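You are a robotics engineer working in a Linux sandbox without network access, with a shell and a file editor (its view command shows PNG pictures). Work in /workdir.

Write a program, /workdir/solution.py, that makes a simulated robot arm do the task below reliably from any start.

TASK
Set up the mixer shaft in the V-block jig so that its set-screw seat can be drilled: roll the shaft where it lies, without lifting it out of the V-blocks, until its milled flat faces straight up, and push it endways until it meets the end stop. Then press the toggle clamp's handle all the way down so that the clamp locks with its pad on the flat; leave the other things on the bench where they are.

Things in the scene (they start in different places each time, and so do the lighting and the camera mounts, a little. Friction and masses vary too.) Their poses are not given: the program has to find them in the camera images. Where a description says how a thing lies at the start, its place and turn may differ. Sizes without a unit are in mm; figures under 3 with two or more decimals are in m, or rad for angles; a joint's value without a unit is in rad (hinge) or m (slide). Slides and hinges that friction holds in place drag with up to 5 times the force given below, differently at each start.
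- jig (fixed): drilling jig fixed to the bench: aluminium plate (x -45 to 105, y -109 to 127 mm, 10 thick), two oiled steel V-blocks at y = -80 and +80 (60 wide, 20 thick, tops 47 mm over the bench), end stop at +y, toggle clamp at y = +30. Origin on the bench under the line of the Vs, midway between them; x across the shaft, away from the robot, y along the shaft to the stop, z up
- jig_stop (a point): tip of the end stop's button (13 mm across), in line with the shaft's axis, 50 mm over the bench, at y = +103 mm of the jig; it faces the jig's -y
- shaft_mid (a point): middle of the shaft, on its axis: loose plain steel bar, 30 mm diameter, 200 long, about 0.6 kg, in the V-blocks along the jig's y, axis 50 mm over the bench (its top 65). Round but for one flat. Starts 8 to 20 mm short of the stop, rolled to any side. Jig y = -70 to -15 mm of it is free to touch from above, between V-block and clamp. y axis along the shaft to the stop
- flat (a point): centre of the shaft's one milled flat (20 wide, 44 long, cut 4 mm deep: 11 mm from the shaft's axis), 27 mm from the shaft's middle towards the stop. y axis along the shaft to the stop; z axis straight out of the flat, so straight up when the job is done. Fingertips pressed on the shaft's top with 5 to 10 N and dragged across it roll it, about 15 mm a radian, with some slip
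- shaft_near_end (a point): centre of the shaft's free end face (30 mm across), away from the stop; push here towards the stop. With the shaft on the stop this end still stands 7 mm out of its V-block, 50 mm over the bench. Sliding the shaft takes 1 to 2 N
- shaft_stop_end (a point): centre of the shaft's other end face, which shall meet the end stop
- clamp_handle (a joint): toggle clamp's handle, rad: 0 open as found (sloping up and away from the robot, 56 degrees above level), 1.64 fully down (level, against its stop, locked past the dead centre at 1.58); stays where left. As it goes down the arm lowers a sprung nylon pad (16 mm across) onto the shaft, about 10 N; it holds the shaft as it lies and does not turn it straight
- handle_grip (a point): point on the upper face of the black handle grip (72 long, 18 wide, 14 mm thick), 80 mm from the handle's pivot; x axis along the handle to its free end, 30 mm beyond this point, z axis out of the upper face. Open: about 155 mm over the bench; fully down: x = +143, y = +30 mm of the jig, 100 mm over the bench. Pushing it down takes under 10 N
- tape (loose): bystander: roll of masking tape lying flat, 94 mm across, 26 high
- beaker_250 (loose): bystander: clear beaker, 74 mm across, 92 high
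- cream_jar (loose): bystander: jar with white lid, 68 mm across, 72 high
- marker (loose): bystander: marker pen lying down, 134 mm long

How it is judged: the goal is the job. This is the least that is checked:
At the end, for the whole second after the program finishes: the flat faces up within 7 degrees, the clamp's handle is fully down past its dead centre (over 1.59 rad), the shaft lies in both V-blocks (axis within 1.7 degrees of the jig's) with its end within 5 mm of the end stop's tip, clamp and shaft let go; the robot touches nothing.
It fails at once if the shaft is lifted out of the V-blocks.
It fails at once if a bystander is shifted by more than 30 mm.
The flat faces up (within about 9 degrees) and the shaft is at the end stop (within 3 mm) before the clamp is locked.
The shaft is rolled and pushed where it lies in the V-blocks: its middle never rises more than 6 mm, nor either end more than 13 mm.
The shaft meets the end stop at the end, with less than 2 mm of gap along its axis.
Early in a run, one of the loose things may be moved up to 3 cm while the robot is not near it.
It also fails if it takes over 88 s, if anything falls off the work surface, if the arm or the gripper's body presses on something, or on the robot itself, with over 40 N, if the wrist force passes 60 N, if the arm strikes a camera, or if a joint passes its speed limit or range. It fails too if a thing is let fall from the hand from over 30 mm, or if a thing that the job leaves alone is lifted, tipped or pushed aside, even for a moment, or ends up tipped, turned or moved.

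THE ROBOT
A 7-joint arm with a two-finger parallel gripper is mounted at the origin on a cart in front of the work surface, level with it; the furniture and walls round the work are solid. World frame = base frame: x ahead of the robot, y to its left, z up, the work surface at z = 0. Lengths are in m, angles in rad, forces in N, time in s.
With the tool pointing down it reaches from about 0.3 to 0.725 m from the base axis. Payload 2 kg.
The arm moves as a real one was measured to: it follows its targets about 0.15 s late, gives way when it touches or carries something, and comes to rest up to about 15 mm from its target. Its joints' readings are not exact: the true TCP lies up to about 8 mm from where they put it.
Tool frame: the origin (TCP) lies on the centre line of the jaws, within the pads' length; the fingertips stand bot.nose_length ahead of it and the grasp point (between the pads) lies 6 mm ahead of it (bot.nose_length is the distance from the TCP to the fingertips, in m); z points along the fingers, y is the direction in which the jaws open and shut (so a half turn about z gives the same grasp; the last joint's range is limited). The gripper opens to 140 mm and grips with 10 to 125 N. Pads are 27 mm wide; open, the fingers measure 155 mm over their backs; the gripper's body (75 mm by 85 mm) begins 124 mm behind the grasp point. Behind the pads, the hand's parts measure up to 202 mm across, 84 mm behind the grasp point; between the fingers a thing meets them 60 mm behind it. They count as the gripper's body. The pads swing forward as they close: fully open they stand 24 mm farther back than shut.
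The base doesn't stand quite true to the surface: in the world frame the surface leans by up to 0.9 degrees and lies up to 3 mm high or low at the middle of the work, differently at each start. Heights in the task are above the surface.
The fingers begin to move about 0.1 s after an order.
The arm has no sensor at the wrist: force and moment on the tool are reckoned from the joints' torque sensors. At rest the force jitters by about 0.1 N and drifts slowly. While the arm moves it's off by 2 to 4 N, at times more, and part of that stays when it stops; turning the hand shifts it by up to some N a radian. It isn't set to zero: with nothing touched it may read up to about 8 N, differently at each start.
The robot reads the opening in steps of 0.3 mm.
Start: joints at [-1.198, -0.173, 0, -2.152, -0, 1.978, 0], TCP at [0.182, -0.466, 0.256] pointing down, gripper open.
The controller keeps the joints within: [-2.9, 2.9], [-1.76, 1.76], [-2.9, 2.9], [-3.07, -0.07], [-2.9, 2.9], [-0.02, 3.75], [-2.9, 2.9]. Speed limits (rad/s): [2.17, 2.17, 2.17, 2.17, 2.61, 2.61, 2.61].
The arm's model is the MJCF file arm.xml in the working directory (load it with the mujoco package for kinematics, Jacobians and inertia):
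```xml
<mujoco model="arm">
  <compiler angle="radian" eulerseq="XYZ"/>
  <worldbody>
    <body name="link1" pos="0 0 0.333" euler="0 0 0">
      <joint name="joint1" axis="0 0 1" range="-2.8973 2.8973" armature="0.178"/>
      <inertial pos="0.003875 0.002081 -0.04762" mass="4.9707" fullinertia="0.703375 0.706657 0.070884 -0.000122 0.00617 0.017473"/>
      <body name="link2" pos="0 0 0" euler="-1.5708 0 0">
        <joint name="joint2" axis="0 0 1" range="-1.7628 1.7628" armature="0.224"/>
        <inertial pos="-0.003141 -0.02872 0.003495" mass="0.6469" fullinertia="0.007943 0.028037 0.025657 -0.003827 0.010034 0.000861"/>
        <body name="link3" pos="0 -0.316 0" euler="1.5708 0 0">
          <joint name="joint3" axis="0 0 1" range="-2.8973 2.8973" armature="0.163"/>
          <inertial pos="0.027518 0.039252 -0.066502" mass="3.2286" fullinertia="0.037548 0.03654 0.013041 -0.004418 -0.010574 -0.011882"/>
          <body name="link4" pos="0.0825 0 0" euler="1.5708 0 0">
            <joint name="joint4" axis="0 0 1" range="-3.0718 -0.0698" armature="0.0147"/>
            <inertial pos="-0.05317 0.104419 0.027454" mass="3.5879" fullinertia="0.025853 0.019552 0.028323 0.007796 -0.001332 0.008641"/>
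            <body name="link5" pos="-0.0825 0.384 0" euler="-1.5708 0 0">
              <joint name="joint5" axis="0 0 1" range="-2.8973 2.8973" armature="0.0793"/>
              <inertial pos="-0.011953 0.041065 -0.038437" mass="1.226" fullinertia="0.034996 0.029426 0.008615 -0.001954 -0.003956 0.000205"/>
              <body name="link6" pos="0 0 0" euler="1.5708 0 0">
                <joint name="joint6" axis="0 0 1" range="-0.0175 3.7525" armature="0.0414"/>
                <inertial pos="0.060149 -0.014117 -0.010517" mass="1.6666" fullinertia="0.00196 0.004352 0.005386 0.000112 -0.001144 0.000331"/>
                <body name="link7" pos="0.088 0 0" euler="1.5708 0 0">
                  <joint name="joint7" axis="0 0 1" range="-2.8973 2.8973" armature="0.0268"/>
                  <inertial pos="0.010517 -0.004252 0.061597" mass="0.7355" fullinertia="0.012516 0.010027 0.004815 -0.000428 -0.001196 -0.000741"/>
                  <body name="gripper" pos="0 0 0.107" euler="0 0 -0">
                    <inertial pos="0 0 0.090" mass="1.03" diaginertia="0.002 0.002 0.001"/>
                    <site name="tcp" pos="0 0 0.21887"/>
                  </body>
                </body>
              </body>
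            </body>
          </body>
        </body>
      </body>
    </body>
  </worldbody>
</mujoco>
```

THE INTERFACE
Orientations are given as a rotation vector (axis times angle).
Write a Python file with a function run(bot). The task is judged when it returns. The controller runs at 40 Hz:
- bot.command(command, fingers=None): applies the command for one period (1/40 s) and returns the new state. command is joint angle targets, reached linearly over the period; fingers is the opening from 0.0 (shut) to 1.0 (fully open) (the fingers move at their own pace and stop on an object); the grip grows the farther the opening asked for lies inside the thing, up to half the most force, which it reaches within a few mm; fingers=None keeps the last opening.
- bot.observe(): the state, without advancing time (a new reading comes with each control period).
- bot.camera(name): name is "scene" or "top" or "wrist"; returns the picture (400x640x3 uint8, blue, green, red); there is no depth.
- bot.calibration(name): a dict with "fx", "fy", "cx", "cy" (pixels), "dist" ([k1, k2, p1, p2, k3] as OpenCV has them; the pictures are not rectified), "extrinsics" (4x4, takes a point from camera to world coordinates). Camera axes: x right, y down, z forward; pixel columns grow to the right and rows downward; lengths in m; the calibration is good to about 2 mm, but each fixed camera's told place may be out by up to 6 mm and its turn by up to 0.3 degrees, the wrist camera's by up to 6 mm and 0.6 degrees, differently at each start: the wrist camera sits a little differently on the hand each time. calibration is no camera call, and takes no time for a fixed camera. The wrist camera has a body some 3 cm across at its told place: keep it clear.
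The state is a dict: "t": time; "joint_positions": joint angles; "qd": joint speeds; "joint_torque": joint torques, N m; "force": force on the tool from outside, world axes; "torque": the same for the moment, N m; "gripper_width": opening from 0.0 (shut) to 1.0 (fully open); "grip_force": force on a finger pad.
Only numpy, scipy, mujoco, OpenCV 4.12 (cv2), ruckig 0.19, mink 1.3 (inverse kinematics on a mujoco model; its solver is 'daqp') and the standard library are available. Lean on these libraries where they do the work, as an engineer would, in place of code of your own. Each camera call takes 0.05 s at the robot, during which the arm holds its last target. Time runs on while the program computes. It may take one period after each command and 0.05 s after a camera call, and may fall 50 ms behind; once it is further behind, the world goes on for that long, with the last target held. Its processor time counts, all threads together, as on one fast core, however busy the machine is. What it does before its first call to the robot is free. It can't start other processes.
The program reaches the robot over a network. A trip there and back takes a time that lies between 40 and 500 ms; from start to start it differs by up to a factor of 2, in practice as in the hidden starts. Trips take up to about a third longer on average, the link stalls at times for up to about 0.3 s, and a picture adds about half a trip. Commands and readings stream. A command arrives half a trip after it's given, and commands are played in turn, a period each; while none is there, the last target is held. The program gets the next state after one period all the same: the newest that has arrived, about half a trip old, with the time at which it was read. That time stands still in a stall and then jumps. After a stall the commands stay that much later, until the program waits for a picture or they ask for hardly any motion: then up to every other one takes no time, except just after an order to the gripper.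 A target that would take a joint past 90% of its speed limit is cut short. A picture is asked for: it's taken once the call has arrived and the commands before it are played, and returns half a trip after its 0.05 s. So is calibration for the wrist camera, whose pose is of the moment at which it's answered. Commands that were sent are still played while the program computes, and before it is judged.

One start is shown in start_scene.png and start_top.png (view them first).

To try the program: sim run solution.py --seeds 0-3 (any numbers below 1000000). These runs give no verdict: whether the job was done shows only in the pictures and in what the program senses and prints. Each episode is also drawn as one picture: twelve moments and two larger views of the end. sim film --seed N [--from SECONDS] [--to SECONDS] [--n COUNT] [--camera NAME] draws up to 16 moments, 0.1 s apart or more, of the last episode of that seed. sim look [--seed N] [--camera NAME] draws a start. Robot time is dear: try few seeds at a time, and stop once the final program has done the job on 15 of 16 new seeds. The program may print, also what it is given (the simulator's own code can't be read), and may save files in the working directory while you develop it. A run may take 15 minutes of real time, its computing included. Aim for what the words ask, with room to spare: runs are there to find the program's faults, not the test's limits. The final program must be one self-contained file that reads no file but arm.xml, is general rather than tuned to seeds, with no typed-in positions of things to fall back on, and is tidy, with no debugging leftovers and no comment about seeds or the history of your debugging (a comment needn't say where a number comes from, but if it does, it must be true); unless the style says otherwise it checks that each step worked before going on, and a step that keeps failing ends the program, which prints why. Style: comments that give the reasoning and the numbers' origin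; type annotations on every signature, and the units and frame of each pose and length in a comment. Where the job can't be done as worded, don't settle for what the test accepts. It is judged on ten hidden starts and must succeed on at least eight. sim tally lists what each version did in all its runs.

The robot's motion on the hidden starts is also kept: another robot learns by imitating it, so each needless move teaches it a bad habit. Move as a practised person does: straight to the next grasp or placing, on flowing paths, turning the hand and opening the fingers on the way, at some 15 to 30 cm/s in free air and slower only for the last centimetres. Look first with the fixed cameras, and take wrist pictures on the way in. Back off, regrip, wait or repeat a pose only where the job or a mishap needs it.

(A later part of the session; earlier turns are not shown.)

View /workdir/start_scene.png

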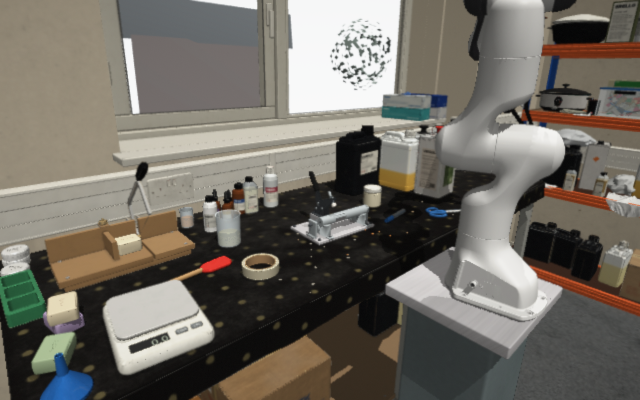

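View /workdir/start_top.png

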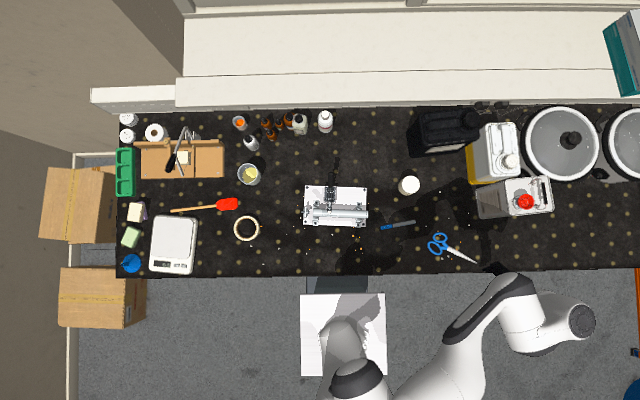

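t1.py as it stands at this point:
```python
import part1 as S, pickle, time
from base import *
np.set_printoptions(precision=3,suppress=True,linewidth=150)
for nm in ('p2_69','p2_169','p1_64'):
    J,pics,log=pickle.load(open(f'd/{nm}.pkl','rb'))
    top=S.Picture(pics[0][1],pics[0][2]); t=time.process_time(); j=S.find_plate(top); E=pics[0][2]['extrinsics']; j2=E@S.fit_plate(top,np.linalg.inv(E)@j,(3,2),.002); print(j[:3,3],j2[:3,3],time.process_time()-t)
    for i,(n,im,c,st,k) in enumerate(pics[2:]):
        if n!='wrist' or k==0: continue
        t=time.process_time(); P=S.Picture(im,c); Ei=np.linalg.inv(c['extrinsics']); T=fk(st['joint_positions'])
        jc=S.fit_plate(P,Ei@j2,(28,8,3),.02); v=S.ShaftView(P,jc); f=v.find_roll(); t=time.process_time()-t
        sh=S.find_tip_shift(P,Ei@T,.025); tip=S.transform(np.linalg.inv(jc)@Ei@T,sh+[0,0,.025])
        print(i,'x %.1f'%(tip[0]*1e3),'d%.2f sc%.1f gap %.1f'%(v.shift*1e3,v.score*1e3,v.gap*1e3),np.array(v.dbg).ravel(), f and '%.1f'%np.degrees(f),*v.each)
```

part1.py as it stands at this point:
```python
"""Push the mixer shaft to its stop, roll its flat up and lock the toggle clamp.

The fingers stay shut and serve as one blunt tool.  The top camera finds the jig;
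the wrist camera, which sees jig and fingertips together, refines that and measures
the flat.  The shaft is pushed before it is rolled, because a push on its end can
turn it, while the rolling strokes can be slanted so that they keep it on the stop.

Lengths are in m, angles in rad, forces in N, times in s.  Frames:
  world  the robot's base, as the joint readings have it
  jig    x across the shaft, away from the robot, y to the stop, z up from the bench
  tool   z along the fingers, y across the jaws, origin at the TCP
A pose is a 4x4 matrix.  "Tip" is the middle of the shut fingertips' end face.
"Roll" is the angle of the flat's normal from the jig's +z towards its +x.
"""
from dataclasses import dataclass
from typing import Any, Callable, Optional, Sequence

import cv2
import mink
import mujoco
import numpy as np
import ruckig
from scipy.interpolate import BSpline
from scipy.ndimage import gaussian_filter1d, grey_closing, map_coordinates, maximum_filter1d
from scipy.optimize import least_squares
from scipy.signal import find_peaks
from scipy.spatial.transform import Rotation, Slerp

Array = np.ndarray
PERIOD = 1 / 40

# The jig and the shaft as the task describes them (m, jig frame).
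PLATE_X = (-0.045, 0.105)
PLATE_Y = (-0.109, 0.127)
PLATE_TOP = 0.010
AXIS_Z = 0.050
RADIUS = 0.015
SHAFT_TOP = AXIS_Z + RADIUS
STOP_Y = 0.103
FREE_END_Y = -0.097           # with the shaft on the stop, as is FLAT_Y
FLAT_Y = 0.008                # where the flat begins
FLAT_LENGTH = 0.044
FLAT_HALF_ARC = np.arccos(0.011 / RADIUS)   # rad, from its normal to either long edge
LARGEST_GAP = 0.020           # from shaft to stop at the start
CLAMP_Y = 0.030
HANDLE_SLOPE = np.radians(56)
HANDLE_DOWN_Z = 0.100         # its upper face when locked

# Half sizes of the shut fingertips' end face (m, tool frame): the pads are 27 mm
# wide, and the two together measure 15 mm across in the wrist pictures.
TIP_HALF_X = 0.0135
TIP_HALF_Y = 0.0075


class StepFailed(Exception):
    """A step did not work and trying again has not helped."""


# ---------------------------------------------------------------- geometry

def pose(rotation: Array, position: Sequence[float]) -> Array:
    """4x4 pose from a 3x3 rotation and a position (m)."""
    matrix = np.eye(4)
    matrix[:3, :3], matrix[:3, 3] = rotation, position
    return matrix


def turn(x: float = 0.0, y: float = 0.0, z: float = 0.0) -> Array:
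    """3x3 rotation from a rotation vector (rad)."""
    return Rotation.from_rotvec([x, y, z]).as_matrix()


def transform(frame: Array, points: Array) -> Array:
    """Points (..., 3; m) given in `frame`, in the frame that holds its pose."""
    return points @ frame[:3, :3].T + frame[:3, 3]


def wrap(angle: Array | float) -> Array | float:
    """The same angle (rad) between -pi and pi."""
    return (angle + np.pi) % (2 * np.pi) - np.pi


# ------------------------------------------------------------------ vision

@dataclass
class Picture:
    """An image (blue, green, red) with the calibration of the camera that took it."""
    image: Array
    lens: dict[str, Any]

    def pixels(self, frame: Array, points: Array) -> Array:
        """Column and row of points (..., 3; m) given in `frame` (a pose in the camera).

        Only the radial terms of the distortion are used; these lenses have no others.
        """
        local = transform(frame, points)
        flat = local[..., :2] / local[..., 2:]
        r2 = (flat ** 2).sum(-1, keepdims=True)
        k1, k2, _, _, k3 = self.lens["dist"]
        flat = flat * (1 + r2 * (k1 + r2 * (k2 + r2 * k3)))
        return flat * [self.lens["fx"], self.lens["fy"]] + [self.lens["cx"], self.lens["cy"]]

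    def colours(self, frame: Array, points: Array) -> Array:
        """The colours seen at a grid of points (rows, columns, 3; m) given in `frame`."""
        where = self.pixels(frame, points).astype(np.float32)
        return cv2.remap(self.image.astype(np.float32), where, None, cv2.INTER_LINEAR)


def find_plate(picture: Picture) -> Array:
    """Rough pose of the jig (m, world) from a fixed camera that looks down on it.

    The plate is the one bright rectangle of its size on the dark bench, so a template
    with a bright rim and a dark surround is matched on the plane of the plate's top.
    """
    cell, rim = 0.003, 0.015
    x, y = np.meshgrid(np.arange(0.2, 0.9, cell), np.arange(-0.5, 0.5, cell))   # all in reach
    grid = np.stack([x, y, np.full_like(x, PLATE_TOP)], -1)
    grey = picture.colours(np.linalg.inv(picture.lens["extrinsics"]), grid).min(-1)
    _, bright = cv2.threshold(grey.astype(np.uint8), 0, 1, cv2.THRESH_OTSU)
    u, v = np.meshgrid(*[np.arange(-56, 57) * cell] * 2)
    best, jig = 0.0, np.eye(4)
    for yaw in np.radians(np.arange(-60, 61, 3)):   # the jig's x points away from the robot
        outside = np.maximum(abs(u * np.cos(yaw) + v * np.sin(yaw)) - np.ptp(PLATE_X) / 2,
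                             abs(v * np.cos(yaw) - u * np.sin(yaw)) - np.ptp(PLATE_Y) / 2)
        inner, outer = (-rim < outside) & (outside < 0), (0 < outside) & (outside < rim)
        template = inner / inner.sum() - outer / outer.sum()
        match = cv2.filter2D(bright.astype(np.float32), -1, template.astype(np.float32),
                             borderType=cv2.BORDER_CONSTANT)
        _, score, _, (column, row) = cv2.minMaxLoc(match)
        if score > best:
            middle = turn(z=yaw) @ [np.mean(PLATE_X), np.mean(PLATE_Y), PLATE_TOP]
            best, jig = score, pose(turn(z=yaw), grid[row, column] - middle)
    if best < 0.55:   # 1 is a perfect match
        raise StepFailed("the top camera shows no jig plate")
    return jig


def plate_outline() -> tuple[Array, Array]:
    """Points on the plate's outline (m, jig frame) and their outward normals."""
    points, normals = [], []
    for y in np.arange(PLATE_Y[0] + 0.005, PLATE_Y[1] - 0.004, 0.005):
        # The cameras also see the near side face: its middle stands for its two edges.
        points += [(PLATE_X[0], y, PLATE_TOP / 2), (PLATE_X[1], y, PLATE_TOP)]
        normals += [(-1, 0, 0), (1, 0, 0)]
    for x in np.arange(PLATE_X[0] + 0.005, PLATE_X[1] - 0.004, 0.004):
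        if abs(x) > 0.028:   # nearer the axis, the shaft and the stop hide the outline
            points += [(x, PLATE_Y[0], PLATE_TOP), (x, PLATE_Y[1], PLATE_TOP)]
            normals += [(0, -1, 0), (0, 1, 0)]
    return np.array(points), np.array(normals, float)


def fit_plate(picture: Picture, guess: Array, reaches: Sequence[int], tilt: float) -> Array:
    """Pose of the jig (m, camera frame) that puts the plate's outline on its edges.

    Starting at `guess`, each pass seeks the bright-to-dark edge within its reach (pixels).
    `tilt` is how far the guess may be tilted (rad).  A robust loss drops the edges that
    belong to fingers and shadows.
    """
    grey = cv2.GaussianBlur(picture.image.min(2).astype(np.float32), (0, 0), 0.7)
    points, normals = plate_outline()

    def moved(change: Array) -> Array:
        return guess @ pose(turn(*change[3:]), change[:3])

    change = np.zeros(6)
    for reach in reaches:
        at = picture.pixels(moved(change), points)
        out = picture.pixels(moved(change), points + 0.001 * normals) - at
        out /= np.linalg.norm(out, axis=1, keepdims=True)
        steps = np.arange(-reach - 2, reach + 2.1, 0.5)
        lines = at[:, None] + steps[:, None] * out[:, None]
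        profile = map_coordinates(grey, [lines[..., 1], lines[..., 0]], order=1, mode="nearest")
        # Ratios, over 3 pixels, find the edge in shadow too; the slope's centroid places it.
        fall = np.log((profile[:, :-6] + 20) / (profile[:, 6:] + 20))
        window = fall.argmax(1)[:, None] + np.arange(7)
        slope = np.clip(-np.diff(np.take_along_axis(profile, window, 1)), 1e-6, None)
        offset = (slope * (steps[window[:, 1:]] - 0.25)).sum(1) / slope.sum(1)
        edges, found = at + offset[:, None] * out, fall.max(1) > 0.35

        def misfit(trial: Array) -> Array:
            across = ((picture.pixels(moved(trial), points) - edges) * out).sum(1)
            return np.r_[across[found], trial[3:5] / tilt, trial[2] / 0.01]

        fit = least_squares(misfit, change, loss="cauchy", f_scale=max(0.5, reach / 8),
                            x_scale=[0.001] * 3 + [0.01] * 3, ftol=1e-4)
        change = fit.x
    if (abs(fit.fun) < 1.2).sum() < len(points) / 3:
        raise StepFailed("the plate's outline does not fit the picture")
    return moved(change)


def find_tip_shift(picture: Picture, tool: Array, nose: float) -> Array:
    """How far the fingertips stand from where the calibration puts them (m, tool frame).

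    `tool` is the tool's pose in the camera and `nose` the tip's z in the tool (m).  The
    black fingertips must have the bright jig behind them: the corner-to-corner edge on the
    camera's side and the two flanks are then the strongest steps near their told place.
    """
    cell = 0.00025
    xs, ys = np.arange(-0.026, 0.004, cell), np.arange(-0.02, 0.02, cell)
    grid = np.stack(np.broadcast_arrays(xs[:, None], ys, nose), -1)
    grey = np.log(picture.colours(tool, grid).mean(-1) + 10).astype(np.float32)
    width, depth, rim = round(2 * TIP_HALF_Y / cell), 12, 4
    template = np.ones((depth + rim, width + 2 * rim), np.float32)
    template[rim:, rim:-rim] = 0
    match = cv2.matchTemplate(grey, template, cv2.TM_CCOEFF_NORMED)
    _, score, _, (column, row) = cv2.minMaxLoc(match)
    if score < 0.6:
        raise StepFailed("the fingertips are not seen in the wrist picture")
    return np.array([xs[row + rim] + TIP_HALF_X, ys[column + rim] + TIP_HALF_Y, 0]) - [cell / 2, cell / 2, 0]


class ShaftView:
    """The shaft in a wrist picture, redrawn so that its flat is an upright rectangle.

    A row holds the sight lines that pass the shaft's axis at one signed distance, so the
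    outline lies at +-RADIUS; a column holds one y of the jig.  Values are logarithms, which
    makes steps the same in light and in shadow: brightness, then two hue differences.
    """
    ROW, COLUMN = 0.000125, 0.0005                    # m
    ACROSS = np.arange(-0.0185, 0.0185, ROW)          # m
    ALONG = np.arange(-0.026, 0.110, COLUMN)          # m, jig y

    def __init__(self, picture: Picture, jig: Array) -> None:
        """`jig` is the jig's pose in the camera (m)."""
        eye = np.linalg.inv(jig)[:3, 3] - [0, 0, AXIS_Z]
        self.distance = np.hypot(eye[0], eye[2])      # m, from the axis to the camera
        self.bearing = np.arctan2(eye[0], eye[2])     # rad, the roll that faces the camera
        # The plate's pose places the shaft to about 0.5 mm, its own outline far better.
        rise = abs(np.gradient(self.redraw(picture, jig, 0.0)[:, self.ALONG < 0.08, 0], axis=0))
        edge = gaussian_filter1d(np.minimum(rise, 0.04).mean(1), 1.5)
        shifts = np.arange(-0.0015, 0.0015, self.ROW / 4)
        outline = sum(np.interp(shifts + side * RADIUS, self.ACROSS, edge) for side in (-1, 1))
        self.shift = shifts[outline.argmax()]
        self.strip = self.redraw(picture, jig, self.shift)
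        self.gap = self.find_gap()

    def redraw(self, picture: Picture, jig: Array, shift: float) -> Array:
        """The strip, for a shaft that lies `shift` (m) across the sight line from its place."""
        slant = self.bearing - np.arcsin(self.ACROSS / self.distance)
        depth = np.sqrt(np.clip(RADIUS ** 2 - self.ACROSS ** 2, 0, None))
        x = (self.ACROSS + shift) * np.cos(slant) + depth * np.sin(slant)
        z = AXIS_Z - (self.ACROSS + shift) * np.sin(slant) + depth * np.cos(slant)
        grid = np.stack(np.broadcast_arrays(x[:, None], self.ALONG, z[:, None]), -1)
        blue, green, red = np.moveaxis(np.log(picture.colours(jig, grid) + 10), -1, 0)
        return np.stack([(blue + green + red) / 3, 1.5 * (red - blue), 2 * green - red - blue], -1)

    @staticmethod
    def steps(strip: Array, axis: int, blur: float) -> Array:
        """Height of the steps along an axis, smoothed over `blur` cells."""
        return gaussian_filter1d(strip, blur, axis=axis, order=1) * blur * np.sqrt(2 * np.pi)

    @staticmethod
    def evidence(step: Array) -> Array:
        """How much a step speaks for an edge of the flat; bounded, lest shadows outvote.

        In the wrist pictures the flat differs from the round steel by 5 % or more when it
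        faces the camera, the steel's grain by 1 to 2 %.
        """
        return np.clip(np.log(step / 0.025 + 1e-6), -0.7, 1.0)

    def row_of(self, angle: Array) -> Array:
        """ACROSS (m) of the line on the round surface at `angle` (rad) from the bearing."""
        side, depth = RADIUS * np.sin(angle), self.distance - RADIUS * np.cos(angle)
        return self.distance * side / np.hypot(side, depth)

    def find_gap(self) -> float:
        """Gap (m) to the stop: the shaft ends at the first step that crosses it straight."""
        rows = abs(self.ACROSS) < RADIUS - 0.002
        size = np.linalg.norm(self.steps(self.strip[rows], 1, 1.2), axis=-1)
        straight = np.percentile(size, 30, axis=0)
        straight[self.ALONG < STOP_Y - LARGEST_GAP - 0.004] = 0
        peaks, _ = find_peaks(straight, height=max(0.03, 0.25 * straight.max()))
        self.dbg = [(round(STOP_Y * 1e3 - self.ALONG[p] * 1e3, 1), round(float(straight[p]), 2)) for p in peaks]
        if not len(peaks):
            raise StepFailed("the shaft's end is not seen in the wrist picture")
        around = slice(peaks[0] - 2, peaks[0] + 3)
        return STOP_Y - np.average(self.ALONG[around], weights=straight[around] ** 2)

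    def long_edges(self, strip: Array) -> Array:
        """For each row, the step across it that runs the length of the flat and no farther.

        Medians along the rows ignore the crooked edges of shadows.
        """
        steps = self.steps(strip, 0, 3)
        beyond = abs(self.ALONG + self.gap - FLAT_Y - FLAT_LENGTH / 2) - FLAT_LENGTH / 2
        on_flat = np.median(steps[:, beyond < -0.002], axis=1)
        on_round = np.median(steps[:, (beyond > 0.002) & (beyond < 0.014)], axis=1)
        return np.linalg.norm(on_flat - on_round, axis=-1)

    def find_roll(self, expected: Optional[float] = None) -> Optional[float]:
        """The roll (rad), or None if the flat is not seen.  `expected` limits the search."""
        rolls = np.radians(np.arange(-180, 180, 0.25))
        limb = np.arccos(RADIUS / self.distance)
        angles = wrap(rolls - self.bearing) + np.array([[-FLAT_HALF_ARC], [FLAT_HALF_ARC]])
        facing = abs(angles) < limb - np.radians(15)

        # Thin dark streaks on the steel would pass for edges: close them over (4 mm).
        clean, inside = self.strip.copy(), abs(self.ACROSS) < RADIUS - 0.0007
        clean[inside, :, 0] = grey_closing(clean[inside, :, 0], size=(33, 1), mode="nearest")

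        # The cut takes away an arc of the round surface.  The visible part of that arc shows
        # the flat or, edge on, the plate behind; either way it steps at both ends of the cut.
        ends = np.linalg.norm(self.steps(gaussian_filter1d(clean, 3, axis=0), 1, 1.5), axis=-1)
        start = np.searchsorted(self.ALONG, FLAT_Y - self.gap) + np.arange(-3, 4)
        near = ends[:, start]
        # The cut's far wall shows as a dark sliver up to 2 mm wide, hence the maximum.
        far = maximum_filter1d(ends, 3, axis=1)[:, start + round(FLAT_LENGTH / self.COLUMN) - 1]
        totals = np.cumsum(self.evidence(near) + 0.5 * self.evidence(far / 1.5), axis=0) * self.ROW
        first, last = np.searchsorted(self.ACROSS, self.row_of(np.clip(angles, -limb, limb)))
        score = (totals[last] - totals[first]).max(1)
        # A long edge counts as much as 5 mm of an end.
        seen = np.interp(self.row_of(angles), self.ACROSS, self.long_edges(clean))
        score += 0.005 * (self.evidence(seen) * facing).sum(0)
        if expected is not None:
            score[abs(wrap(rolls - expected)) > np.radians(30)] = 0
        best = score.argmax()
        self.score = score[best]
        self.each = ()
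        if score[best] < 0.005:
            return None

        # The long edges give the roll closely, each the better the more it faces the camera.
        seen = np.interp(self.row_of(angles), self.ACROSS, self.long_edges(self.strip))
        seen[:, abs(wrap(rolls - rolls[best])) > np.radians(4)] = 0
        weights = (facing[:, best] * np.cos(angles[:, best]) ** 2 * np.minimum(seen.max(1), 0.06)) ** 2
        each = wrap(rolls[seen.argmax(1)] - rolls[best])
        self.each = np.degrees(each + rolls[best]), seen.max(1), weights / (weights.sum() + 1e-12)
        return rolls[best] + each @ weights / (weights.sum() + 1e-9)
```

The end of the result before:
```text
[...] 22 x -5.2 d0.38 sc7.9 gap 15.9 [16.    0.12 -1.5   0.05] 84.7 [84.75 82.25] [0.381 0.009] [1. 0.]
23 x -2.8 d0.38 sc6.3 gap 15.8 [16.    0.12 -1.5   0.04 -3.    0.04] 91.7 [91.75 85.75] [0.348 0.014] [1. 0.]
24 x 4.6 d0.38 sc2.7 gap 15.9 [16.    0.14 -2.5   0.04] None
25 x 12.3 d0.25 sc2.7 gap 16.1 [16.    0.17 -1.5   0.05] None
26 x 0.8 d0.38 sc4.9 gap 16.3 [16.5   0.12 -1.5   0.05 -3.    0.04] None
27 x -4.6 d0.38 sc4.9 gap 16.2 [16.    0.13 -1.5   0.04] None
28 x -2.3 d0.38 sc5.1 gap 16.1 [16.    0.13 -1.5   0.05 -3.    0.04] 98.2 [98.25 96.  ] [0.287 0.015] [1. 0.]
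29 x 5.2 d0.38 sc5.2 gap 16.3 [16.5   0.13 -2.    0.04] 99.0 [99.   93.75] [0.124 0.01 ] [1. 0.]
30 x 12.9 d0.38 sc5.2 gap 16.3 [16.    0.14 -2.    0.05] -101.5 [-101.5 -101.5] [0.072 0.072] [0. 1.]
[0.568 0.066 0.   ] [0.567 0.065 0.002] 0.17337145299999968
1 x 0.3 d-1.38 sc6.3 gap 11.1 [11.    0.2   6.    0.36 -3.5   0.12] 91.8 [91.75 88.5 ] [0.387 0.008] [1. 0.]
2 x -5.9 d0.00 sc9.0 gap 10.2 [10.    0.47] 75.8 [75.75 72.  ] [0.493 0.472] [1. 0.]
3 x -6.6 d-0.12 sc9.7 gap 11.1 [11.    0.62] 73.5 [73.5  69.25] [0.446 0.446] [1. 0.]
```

```bash
cd /workdir; python - <<'E'
s=open('part1.py').read()
s=s.replace('''        facing = abs(angles) < limb - np.radians(15)
''','''        # A long edge shows on the near side, and past the outline if the flat is in sight.
        in_sight = abs(wrap(rolls - self.bearing)) < np.radians(85)
        facing = abs(angles) < limb - np.radians(15)
        shown = facing | (in_sight & (abs(angles) > limb + np.radians(20)))
''').replace("(self.evidence(seen) * facing)","(self.evidence(seen) * shown)")
s=s.replace('''def find_roll(self, expected: Optional[float] = None) -> Optional[float]:
        """The roll (rad), or None if the flat is not seen.  `expected` limits the search."""''','''def find_roll(self) -> Optional[float]:
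        """The roll (rad), or None if the flat is not seen."""''')
s=s.replace('''        if expected is not None:
            score[abs(wrap(rolls - expected)) > np.radians(30)] = 0
''','')
open('part1.py','w').write(s)
E
python t1.py | awk 'NR>=47 && NR<=56 || NR>=11&&NR<=17'
cat > part2.py <<'E'


# ------------------------------------------------------------------ motion

class Arm:
    """Steers the tip in the jig's frame and tells where it is.

    The arm is a soft spring with sticky joints: it rests some 5 mm from its target, and a
    target set inside a thing presses on it with about 1 N a millimetre (both measured).
    """
    FORCE_LIMIT = 45.0   # N, well under the 60 N that fail the job

    def __init__(self, bot: Any) -> None:
        self.bot = bot
        self.model = mujoco.MjModel.from_xml_path("arm.xml")
        self.sensed = mink.Configuration(self.model)
        self.wanted = mink.Configuration(self.model)
        self.reach = mink.FrameTask("tcp", "site", position_cost=1.0, orientation_cost=0.3)
        self.elbow = mink.PostureTask(self.model, cost=np.array([0, 0, 0.01, 0, 0, 0, 0]))
        self.elbow.set_target(np.zeros(7))   # joint 3 at zero keeps the elbow upright
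        self.limits = [mink.ConfigurationLimit(self.model)]

        self.state = bot.observe()
        self.wanted.update(self.state["joint_positions"])
        self.idle_force = self.state["force"]                 # N, world; the sensor's offset
        self.jig = np.eye(4)                                  # m, the jig's pose in the world
        self.nose = np.array([0, 0, bot.nose_length])         # m, the tip in the tool frame
        self.goal = self.tool()                               # m, the tool's target pose, world
        self.speed = 0.0                                      # m/s, of the target along its path
        self.clock = self.state["t"]                          # s, runs on while the link stalls
        self.round_trips: list[float] = []                    # s, how long pictures took

    def tool(self) -> Array:
        """The tool's pose (m, world) by the joint readings."""
        self.sensed.update(self.state["joint_positions"])
        return self.sensed.get_transform_frame_to_world("tcp", "site").as_matrix()

    def tip(self) -> Array:
        """Where the tip is (m, jig frame)."""
        return transform(np.linalg.inv(self.jig) @ self.tool(), self.nose)

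    def target(self) -> Array:
        """Where the tip was last told to be (m, jig frame)."""
        return transform(np.linalg.inv(self.jig) @ self.goal, self.nose)

    def lag(self) -> float:
        """Time (s) from a command to the reading that shows it carried out.

        That is a trip over the network plus the arm's own 0.15 s or more.  A picture takes
        one and a half trips and 0.05 s, so the sum errs on the long, safe side.
        """
        return float(np.median(self.round_trips)) + 0.1

    def picture(self, camera: str) -> Array:
        """The image of the named camera."""
        asked = self.clock
        image = self.bot.camera(camera)
        self.state = self.bot.observe()
        self.clock = max(self.clock, self.state["t"])
        self.round_trips.append(self.clock - asked)
        return image

    def step(self, tip: Array, rotation: Optional[Array] = None) -> None:
        """One period towards `tip` (m, jig frame) and the tool's `rotation` (world), fingers shut."""
        rotation = self.goal[:3, :3] if rotation is None else rotation
        self.goal = pose(rotation, transform(self.jig, tip) - rotation @ self.nose)
        self.reach.set_target(mink.SE3.from_matrix(self.goal))
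        for _ in range(2):
            change = mink.solve_ik(self.wanted, [self.reach, self.elbow], 1.0, "daqp",
                                   damping=1e-6, limits=self.limits)
            self.wanted.integrate_inplace(change, 1.0)
        self.state = self.bot.command(self.wanted.q, 0.0)
        self.clock = max(self.clock + PERIOD, self.state["t"])

    def glide(self, corners: Sequence[Sequence[float]], speed: float, end_speed: float = 0.0,
              lean: Optional[float] = None, guarded: bool = True) -> None:
        """Move the tip to the last of `corners` (m, jig frame), rounding off the others.

        Speeds are in m/s.  With `lean` (rad) the hand turns on the way until its jaws lie
        along the shaft and its fingers point that far from straight down towards jig +x.
        """
        points = np.array([self.target(), *corners], float)
        degree = min(2, len(points) - 1)
        knots = np.r_[[0] * degree, np.linspace(0, 1, len(points) - degree + 1), [1] * degree]
        path = BSpline(knots, points, degree)(np.linspace(0, 1, 200))
        along = np.r_[0, np.cumsum(np.linalg.norm(np.diff(path, axis=0), axis=1))]
        first = last = self.goal[:3, :3]
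        if lean is not None:
            last = self.jig[:3, :3] @ turn(y=-lean) @ turn(x=np.pi)
        turning = Slerp([0, 1], Rotation.from_matrix([first, last]))

        wish = ruckig.InputParameter(1)
        wish.current_position, wish.current_velocity = [0.0], [self.speed]
        wish.target_position, wish.target_velocity = [along[-1]], [end_speed]
        wish.max_velocity, wish.max_acceleration, wish.max_jerk = [speed], [0.6], [5.0]
        timing = ruckig.Trajectory(1)
        ruckig.Ruckig(1).calculate(wish, timing)
        count = max(1, round(timing.duration / PERIOD))
        for time in np.linspace(0, timing.duration, count + 1)[1:]:
            done = np.clip(timing.at_time(time)[0][0], 0, along[-1])
            tip = np.array([np.interp(done, along, column) for column in path.T])
            self.step(tip, turning(done / max(along[-1], 1e-9)).as_matrix())
            if guarded and np.linalg.norm(self.state["force"] - self.idle_force) > self.FORCE_LIMIT:
                raise StepFailed("the hand met something hard")
        self.speed = end_speed

    def settle(self) -> None:
        """Hold the target until the readings show that the arm has come to rest."""
        target, began = self.target(), self.clock
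        while self.state["t"] < began + self.lag() or (
                abs(self.state["qd"]).max() > 0.012 and self.clock < began + 1.5):
            self.step(target)


# --------------------------------------------------------------------- job

class Job:
    """The steps of the job.  All places are of the tip (m, jig frame)."""
    ROLL_Y = -0.048          # in the free stretch, with room to slip towards the clamp
    HOVER_Z = 0.083          # clear of the shaft even though the arm hangs 5 mm low
    PRESS_Z = SHAFT_TOP - 0.007                   # about 8 N
    # Behind the shaft wherever it lies, with 12 mm for the errors of camera and arm.
    PUSH_FROM_Y = FREE_END_Y - LARGEST_GAP - TIP_HALF_Y - 0.012
    PUSH_Z = AXIS_Z - 0.005  # the fingers' back covers the middle of the end face
    SAG = 0.004              # on its way down the arm comes to rest this far short in x (measured)
    # A stroke starts with the shaft's top under the fingertips and ends at their edge; a last
    # correction may go 3 mm more, where the edge still bears nearly straight down.
    STROKE_FROM, STROKE_TO, STROKE_LIMIT = 0.010, TIP_HALF_X, TIP_HALF_X + 0.003
    GAP_OK = 0.001                                # half of what is allowed
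    ROLL_AIM, ROLL_OK = np.radians([1.5, 3.0])    # 7 degrees are allowed

    def __init__(self, bot: Any) -> None:
        self.arm = Arm(bot)
        self.wrist_lens = bot.calibration("wrist")
        # m, the tool's pose in the wrist camera
        self.tool_in_camera = np.linalg.inv(self.wrist_lens["extrinsics"]) @ self.arm.tool()
        self.gap = LARGEST_GAP                    # m, as last seen
        self.roll: Optional[float] = None         # rad, as last seen
        # How far (m) the target must lead the tip in each direction of x before the shaft
        # rolls: the least that was measured, until a stroke has shown the true value.
        self.lead = {1: 0.008, -1: -0.001}

    def find_jig(self) -> None:
        """Place the jig by the top camera, whose heading is good and whose place is rough."""
        picture = Picture(self.arm.picture("top"), self.arm.bot.calibration("top"))
        camera = picture.lens["extrinsics"]
        guess = np.linalg.inv(camera) @ find_plate(picture)
        self.arm.jig = camera @ fit_plate(picture, guess, reaches=(3, 2), tilt=0.002)

    def sight(self) -> tuple[Picture, Array]:
        """A wrist picture taken at rest, and the jig's pose (m) in that camera."""
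        self.arm.settle()
        picture = Picture(self.arm.picture("wrist"), self.wrist_lens)
        guess = self.tool_in_camera @ np.linalg.inv(self.arm.tool()) @ self.arm.jig
        return picture, fit_plate(picture, guess, reaches=(28, 8, 3), tilt=0.02)

    def anchor(self, jig_in_camera: Array) -> None:
        """Shift the jig's frame so that the joint readings put the tip where the camera sees it.

        The frame keeps its heading: the readings misjudge the hand's by 2 degrees or so.
        """
        seen = transform(np.linalg.inv(jig_in_camera) @ self.tool_in_camera, self.arm.nose)
        self.arm.jig = self.arm.jig @ pose(np.eye(3), self.arm.tip() - seen)

    def inspect(self, hovering: bool) -> None:
        """Measure gap and roll from over the shaft; if `hovering`, the tip's place as well."""
        picture, jig = self.sight()
        if hovering:
            shift = find_tip_shift(picture, self.tool_in_camera, self.arm.nose[2])
            self.tool_in_camera = self.tool_in_camera @ pose(np.eye(3), shift)
            self.anchor(jig)
        view = ShaftView(picture, jig)
        self.gap, self.roll = view.gap, view.find_roll()
        flat = "not in sight" if self.roll is None else f"at {np.degrees(self.roll):+.1f} degrees"
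        print(f"{self.arm.clock:5.1f} s: gap {self.gap * 1000:.1f} mm, flat {flat}")

    def approach(self) -> None:
        """Come in high over the bystanders and sight the plate from above the shaft's free end."""
        self.arm.glide([(-0.03, self.PUSH_FROM_Y - 0.05, 0.22), (0, self.PUSH_FROM_Y, 0.14)],
                       speed=0.30, lean=0.0)
        self.anchor(self.sight()[1])

    def push(self, overshoot: float) -> None:
        """Push the shaft home, aiming `overshoot` (m) past the stop, and go on to look at it."""
        arm, behind = self.arm, self.PUSH_FROM_Y
        home = FREE_END_Y - TIP_HALF_Y
        over = (self.SAG, behind, max(arm.target()[2], 0.09))
        arm.glide([over, (self.SAG, behind, self.PUSH_Z + 0.015), (self.SAG, behind, self.PUSH_Z),
                   (self.SAG, behind + 0.010, self.PUSH_Z)], speed=0.15, end_speed=0.04)
        arm.glide([(self.SAG, home + overshoot, self.PUSH_Z)], speed=0.04)
        arm.settle()
        # Let go before rising, or friction would lift the shaft's end.
        clear = home - 0.014
        arm.glide([(0, clear, self.PUSH_Z), (0, clear, self.PUSH_Z + 0.012), (0, clear, 0.095),
                   (0, self.ROLL_Y, 0.095), (0, self.ROLL_Y, self.HOVER_Z)], speed=0.15)
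        self.inspect(hovering=True)

    def release(self) -> list[tuple[float, float, float]]:
        """Corners of a path off the shaft that takes the drag away before the pressure."""
        x, y, _ = self.arm.tip()
        return [(x + 0.002, y, SHAFT_TOP - 0.003), (x + 0.002, y, self.HOVER_Z)]

    def land(self, x: float, via: Sequence[Sequence[float]]) -> None:
        """Press the fingertips on the shaft with the tip at `x`, going by the corners `via`."""
        arm, x = self.arm, x + self.SAG
        arm.glide([*via, (x, self.ROLL_Y, self.HOVER_Z), (x, self.ROLL_Y, SHAFT_TOP + 0.007)],
                  speed=0.10, end_speed=0.025)
        arm.glide([(x, self.ROLL_Y, self.PRESS_Z)], speed=0.025)
        arm.settle()
        if abs(arm.tip()[2] - SHAFT_TOP) > 0.004:
            raise StepFailed("the fingertips did not come to rest on the shaft's top")

    def drag(self, x: float) -> None:
        """Drag the tip across the shaft to `x`.

        The target has to lead the tip by whatever friction asks.  That lead is read off by
        comparing the tip with the target of one lag ago, so the delay causes no overshoot.
        The target also leads by 6 mm towards the stop, which keeps the shaft against it.
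        """
        arm = self.arm
        tip, target = arm.tip(), arm.target()
        sign, y = (1 if x > tip[0] else -1), tip[1] + 0.006
        times, targets, deadline = [arm.clock], [target[0]], arm.clock + 4.0
        while sign * (x - tip[0]) > 0.0003 and arm.clock < deadline:
            lead = np.interp(arm.state["t"] - arm.lag(), times, targets) - tip[0]
            lead = sign * np.clip(sign * lead, sign * self.lead[sign], 0.022)
            wish = np.array([x + lead, y, self.PRESS_Z])
            target = target + PERIOD * np.clip(5.0 * (wish - target), -0.035, 0.035)
            arm.step(target)
            times.append(arm.clock)
            targets.append(target[0])
            tip = arm.tip()
        self.inspect(hovering=False)
        self.lead[sign] = target[0] - arm.tip()[0] - sign * 0.001

    def roll_flat_up(self) -> None:
        """Stroke the shaft until its flat faces up, lift off and look again."""
        arm, touching = self.arm, False
        for _ in range(12):
            if touching and self.roll is not None and abs(self.roll) < self.ROLL_AIM:
                break
            # Out of sight, the flat lies between +100 and +230 degrees: turning back is shorter.
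            roll = np.radians(165) if self.roll is None else self.roll
            travel, sign = RADIUS * abs(roll), -np.sign(roll)
            # Seen at a slant the flat may be misjudged, so stop 20 degrees short for a look.
            rough = abs(roll) > np.radians(50)
            limit = self.STROKE_TO if rough else self.STROKE_LIMIT
            if not touching or limit - sign * arm.tip()[0] < min(travel, 0.008):
                self.land(-sign * min(travel / 2, self.STROKE_FROM), self.release() if touching else [])
                touching = True
            end = sign * arm.tip()[0] + travel - rough * RADIUS * np.radians(20)
            self.drag(sign * min(end, limit))
        arm.glide(self.release(), speed=0.08)
        self.inspect(hovering=True)

    def set_shaft(self) -> None:
        """Push and roll until one picture, with the hand off the shaft, shows both done."""
        overshoot = 0.014   # 6 N or so; a push that falls short is repeated harder
        for _ in range(6):
            if self.gap > self.GAP_OK:
                self.push(overshoot)
                overshoot += 0.004
            elif self.roll is None or abs(self.roll) > self.ROLL_OK:
                self.roll_flat_up()
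            if self.gap <= self.GAP_OK and self.roll is not None and abs(self.roll) <= self.ROLL_OK:
                return
        raise StepFailed("the shaft would not stay on the stop with its flat up")

    @staticmethod
    def on_handle(slope: float, lean: float, clearance: float = 0.0) -> Array:
        """The tip's place (m, jig frame) `clearance` (m) off the handle sloping up by `slope` (rad).

        The task's grip point puts the pivot at x = 63, z = 93 mm when the handle is down and
        8 mm lower when it is open; the fixed cameras' pictures show the same x for both.
        The hand, leaning by `lean` (rad), touches with one edge of the fingertips.
        """
        pivot = np.array([0.063, CLAMP_Y, 0.093 - 0.008 * (slope / HANDLE_SLOPE) ** 2])
        height = 0.007 + TIP_HALF_X * abs(np.sin(slope - lean)) + clearance
        return pivot + turn(y=-slope) @ [0.086, 0, height]

    def lock_clamp(self) -> None:
        """Swing the handle down along its arc and press it against its stop."""
        arm, lean = self.arm, np.radians(15)   # leaning keeps a far jig within reach
        before = self.on_handle(HANDLE_SLOPE, lean, clearance=0.030)
        # Rise beside the clamp first: its open spindle stands 142 mm high in the pictures.
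        arm.glide([(0.015, self.ROLL_Y, 0.175), before + [-0.015, 0, 0.005], before,
                   self.on_handle(HANDLE_SLOPE, lean, clearance=0.008)],
                  speed=0.20, end_speed=0.06, lean=lean)
        arc = [self.on_handle(slope, lean) for slope in np.linspace(HANDLE_SLOPE, 0, 9)]
        down = arc[-1]
        arm.glide(arc, speed=0.06, end_speed=0.04)
        for depth in (0.020, 0.028, 0.036):
            arm.glide([down + [self.SAG, 0, -depth]], speed=0.04)
            arm.settle()
            short = arm.tip()[2] - down[2]
            force = (arm.state["force"] - arm.idle_force)[2]
            print(f"{arm.clock:5.1f} s: handle {short * 1000:+.1f} mm from level under {force:.0f} N")
            # The handle yields to under 10 N, so only its stop bears more at this height.
            if abs(short) < 0.005 and force > 13:
                return
        raise StepFailed("the clamp's handle did not go all the way down")

    def withdraw(self) -> None:
        """Lift the hand clear of whatever it touches."""
        self.arm.speed = 0.0
        self.arm.glide([self.arm.tip() + [0, 0, 0.06]], speed=0.15, guarded=False)
        self.arm.settle()


def run(bot: Any) -> None:
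    """Do the job; if a step keeps failing, say why and stop."""
    job = Job(bot)
    try:
        job.find_jig()
        job.approach()
        job.set_shaft()
        job.lock_clamp()
        print("done: the shaft is on the stop with its flat up and the clamp is locked")
    except StepFailed as reason:
        print(f"stopped: {reason}")
    job.withdraw()
E
cat > devtail.py <<'E'


import pickle
_run=run
class Rec:
    def __init__(s,bot): s.b=bot; s.nose_length=bot.nose_length; s.log=[]; s.pics=[]; s.job=None
    def observe(s): return s.b.observe()
    def calibration(s,n): return s.b.calibration(n)
    def command(s,q,f=None):
        st=s.b.command(q,f); s.log.append((np.array(q),st,s.job.arm.jig.copy())); return st
    def camera(s,n):
        im=s.b.camera(n); j=s.job; s.pics.append((n,im,s.b.observe(),j.arm.jig.copy(),j.tool_in_camera.copy(),j.wrist_lens,len(s.log))); return im
def run(bot):
    r=Rec(bot); init=Job.__init__
    def wrapped(self,b): init(self,b); r.job=self
    Job.__init__=wrapped
    try:
        _run(r); j=r.job; print('end',j.arm.clock,'lag',j.arm.lag(),'jig',j.arm.jig[:3,3].round(3),np.degrees(np.arctan2(j.arm.jig[1,0],j.arm.jig[0,0])).round())
        if AFTER:
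            j.arm.glide([(.1,-.07,.18),(0,-.06,.16),(0,-.06,.09)],.25,lean=0.); j.inspect(False)
    finally:
        pickle.dump((r.pics,r.log),open('d/r_%d.pkl'%(abs(r.pics[0][2]['force'][0])*0+r.log[0][2][1,3]*1e3+1000),'wb'))
AFTER=True
E
cat part1.py part2.py > solution.py; cat solution.py devtail.py > dev.py; sim run dev.py --seeds 1-2; ls -t d | head -3
```

```text
9 x 5.0 d0.25 sc35.2 gap 5.7 [5.5  0.54] 9.5 [ 9.5 11.5] [0.104 0.065] [0.98 0.02]
10 x 13.2 d0.25 sc21.3 gap 4.6 [4.5  0.52] 35.2 [35.25 29.5 ] [0.127 0.148] [1. 0.]
11 x 0.7 d0.38 sc19.3 gap 4.7 [4.5  0.53] 36.2 [36.25 37.75] [0.112 0.227] [1. 0.]
12 x -5.5 d0.25 sc17.9 gap 4.5 [4.5  0.53] 36.7 [36.75 36.5 ] [0.105 0.196] [1. 0.]
13 x -2.6 d0.38 sc16.0 gap 4.0 [4.   0.53] 52.2 [52.25 47.  ] [0.104 0.17 ] [1. 0.]
14 x 5.3 d0.38 sc8.8 gap 2.5 [2.5  0.47] 81.2 [81.25 78.75] [0.469 0.023] [1. 0.]
15 x 13.7 d0.25 sc5.1 gap 1.5 [1.5  0.49] 95.7 [95.75 88.25] [0.169 0.023] [1. 0.]
13 x -3.6 d0.38 sc38.4 gap 15.3 [15.    0.14 -1.5   0.05 -3.    0.04] -39.8 [-40.25 -39.75] [0.111 0.086] [0.035 0.965]
14 x 3.7 d0.38 sc41.7 gap 15.3 [15.5   0.14 -1.    0.04 -2.5   0.04] -10.8 [-10.75 -11.  ] [0.079 0.123] [0.602 0.398]
15 x 11.1 d0.25 sc26.5 gap 15.2 [15.    0.24 -3.    0.06] 18.3 [18.25 19.  ] [0.064 0.128] [1. 0.]
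16 x -0.1 d0.38 sc25.1 gap 15.5 [15.5   0.12 -1.5   0.04 -3.    0.04] 20.0 [20.   24.25] [0.057 0.131] [1. 0.]
17 x -5.5 d0.50 sc25.5 gap 15.7 [15.5   0.12 -1.5   0.05 -3.    0.04] 20.0 [20. 24.] [0.059 0.134] [1. 0.]
18 x -3.2 d0.38 sc18.8 gap 15.7 [15.5   0.12 -1.5   0.04 -3.5   0.03] 30.0 [30.   33.75] [0.063 0.171] [1. 0.]
19 x 4.1 d0.38 sc10.1 gap 15.6 [15.5   0.14 -1.5   0.04] 52.2 [52.25 54.75] [0.068 0.127] [1. 0.]
20 x 11.3 d0.25 sc7.2 gap 15.7 [15.5   0.18 -2.    0.06] 86.7 [86.75 85.75] [0.203 0.013] [1. 0.]
21 x 0.2 d0.38 sc7.7 gap 15.8 [16.    0.11 -1.5   0.04] 84.7 [84.75 83.5 ] [0.36  0.006] [1. 0.]
22 x -5.2 d0.38 sc7.9 gap 15.9 [16.    0.12 -1.5   0.05] 84.7 [84.75 82.25] [0.381 0.009] [1. 0.]
seed 1: ran (32.08 s, 0.35 s of it while the program computed)
  peaks (forces smoothed over 0.04 s; joint_speed as a share of its limit): {'wrist_N': 20.25, 'joint_speed': 0.36}
  printed:
      8.9 s: gap -0.2 mm, flat at +97.7 degrees
     14.1 s: gap 0.1 mm, flat at +82.0 degrees
     19.5 s: gap -0.1 mm, flat at +22.8 degrees
     21.2 s: gap 0.1 mm, flat at -0.0 degrees
     22.7 s: gap 0.0 mm, flat at -0.4 degrees
     26.8 s: handle -3.1 mm from level under 20 N
    done: the shaft is on the stop with its flat up and the clamp is locked
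    end 28.1667 lag 0.46670000000000156 jig [0.409 0.161 0.003] 15.0
     30.6 s: gap -0.1 mm, flat at +0.1 degrees
seed 2: ran (35.97 s, 0.41 s of it while the program computed)
  peaks (forces smoothed over 0.04 s; joint_speed as a share of its limit): {'wrist_N': 23.09, 'joint_speed': 0.31}
  printed:
      8.3 s: gap -0.4 mm, flat at +72.5 degrees
     13.2 s: gap -0.3 mm, flat at +21.7 degrees
     15.2 s: gap -0.2 mm, flat at +3.3 degrees
     16.4 s: gap -0.3 mm, flat at -8.0 degrees
     21.1 s: gap -0.1 mm, flat at -7.5 degrees
     22.4 s: gap -0.1 mm, flat at +13.8 degrees
     25.4 s: gap -0.2 mm, flat at +0.3 degrees
     26.8 s: gap -0.4 mm, flat at +0.1 degrees
     30.8 s: handle +1.5 mm from level under 23 N
    done: the shaft is on the stop with its flat up and the clamp is locked
    end 32.1583 lag 0.39169999999996674 jig [ 0.567  0.06  -0.001] -14.0
     34.5 s: gap -0.2 mm, flat at +0.5 degrees
seed 1 drawn, picture: /workdir/pics/film_8_1.png
seed 2 drawn, picture: /workdir/pics/film_8_2.png
2 run
r_1064.pkl
r_1168.pkl
p2_69.pkl
```

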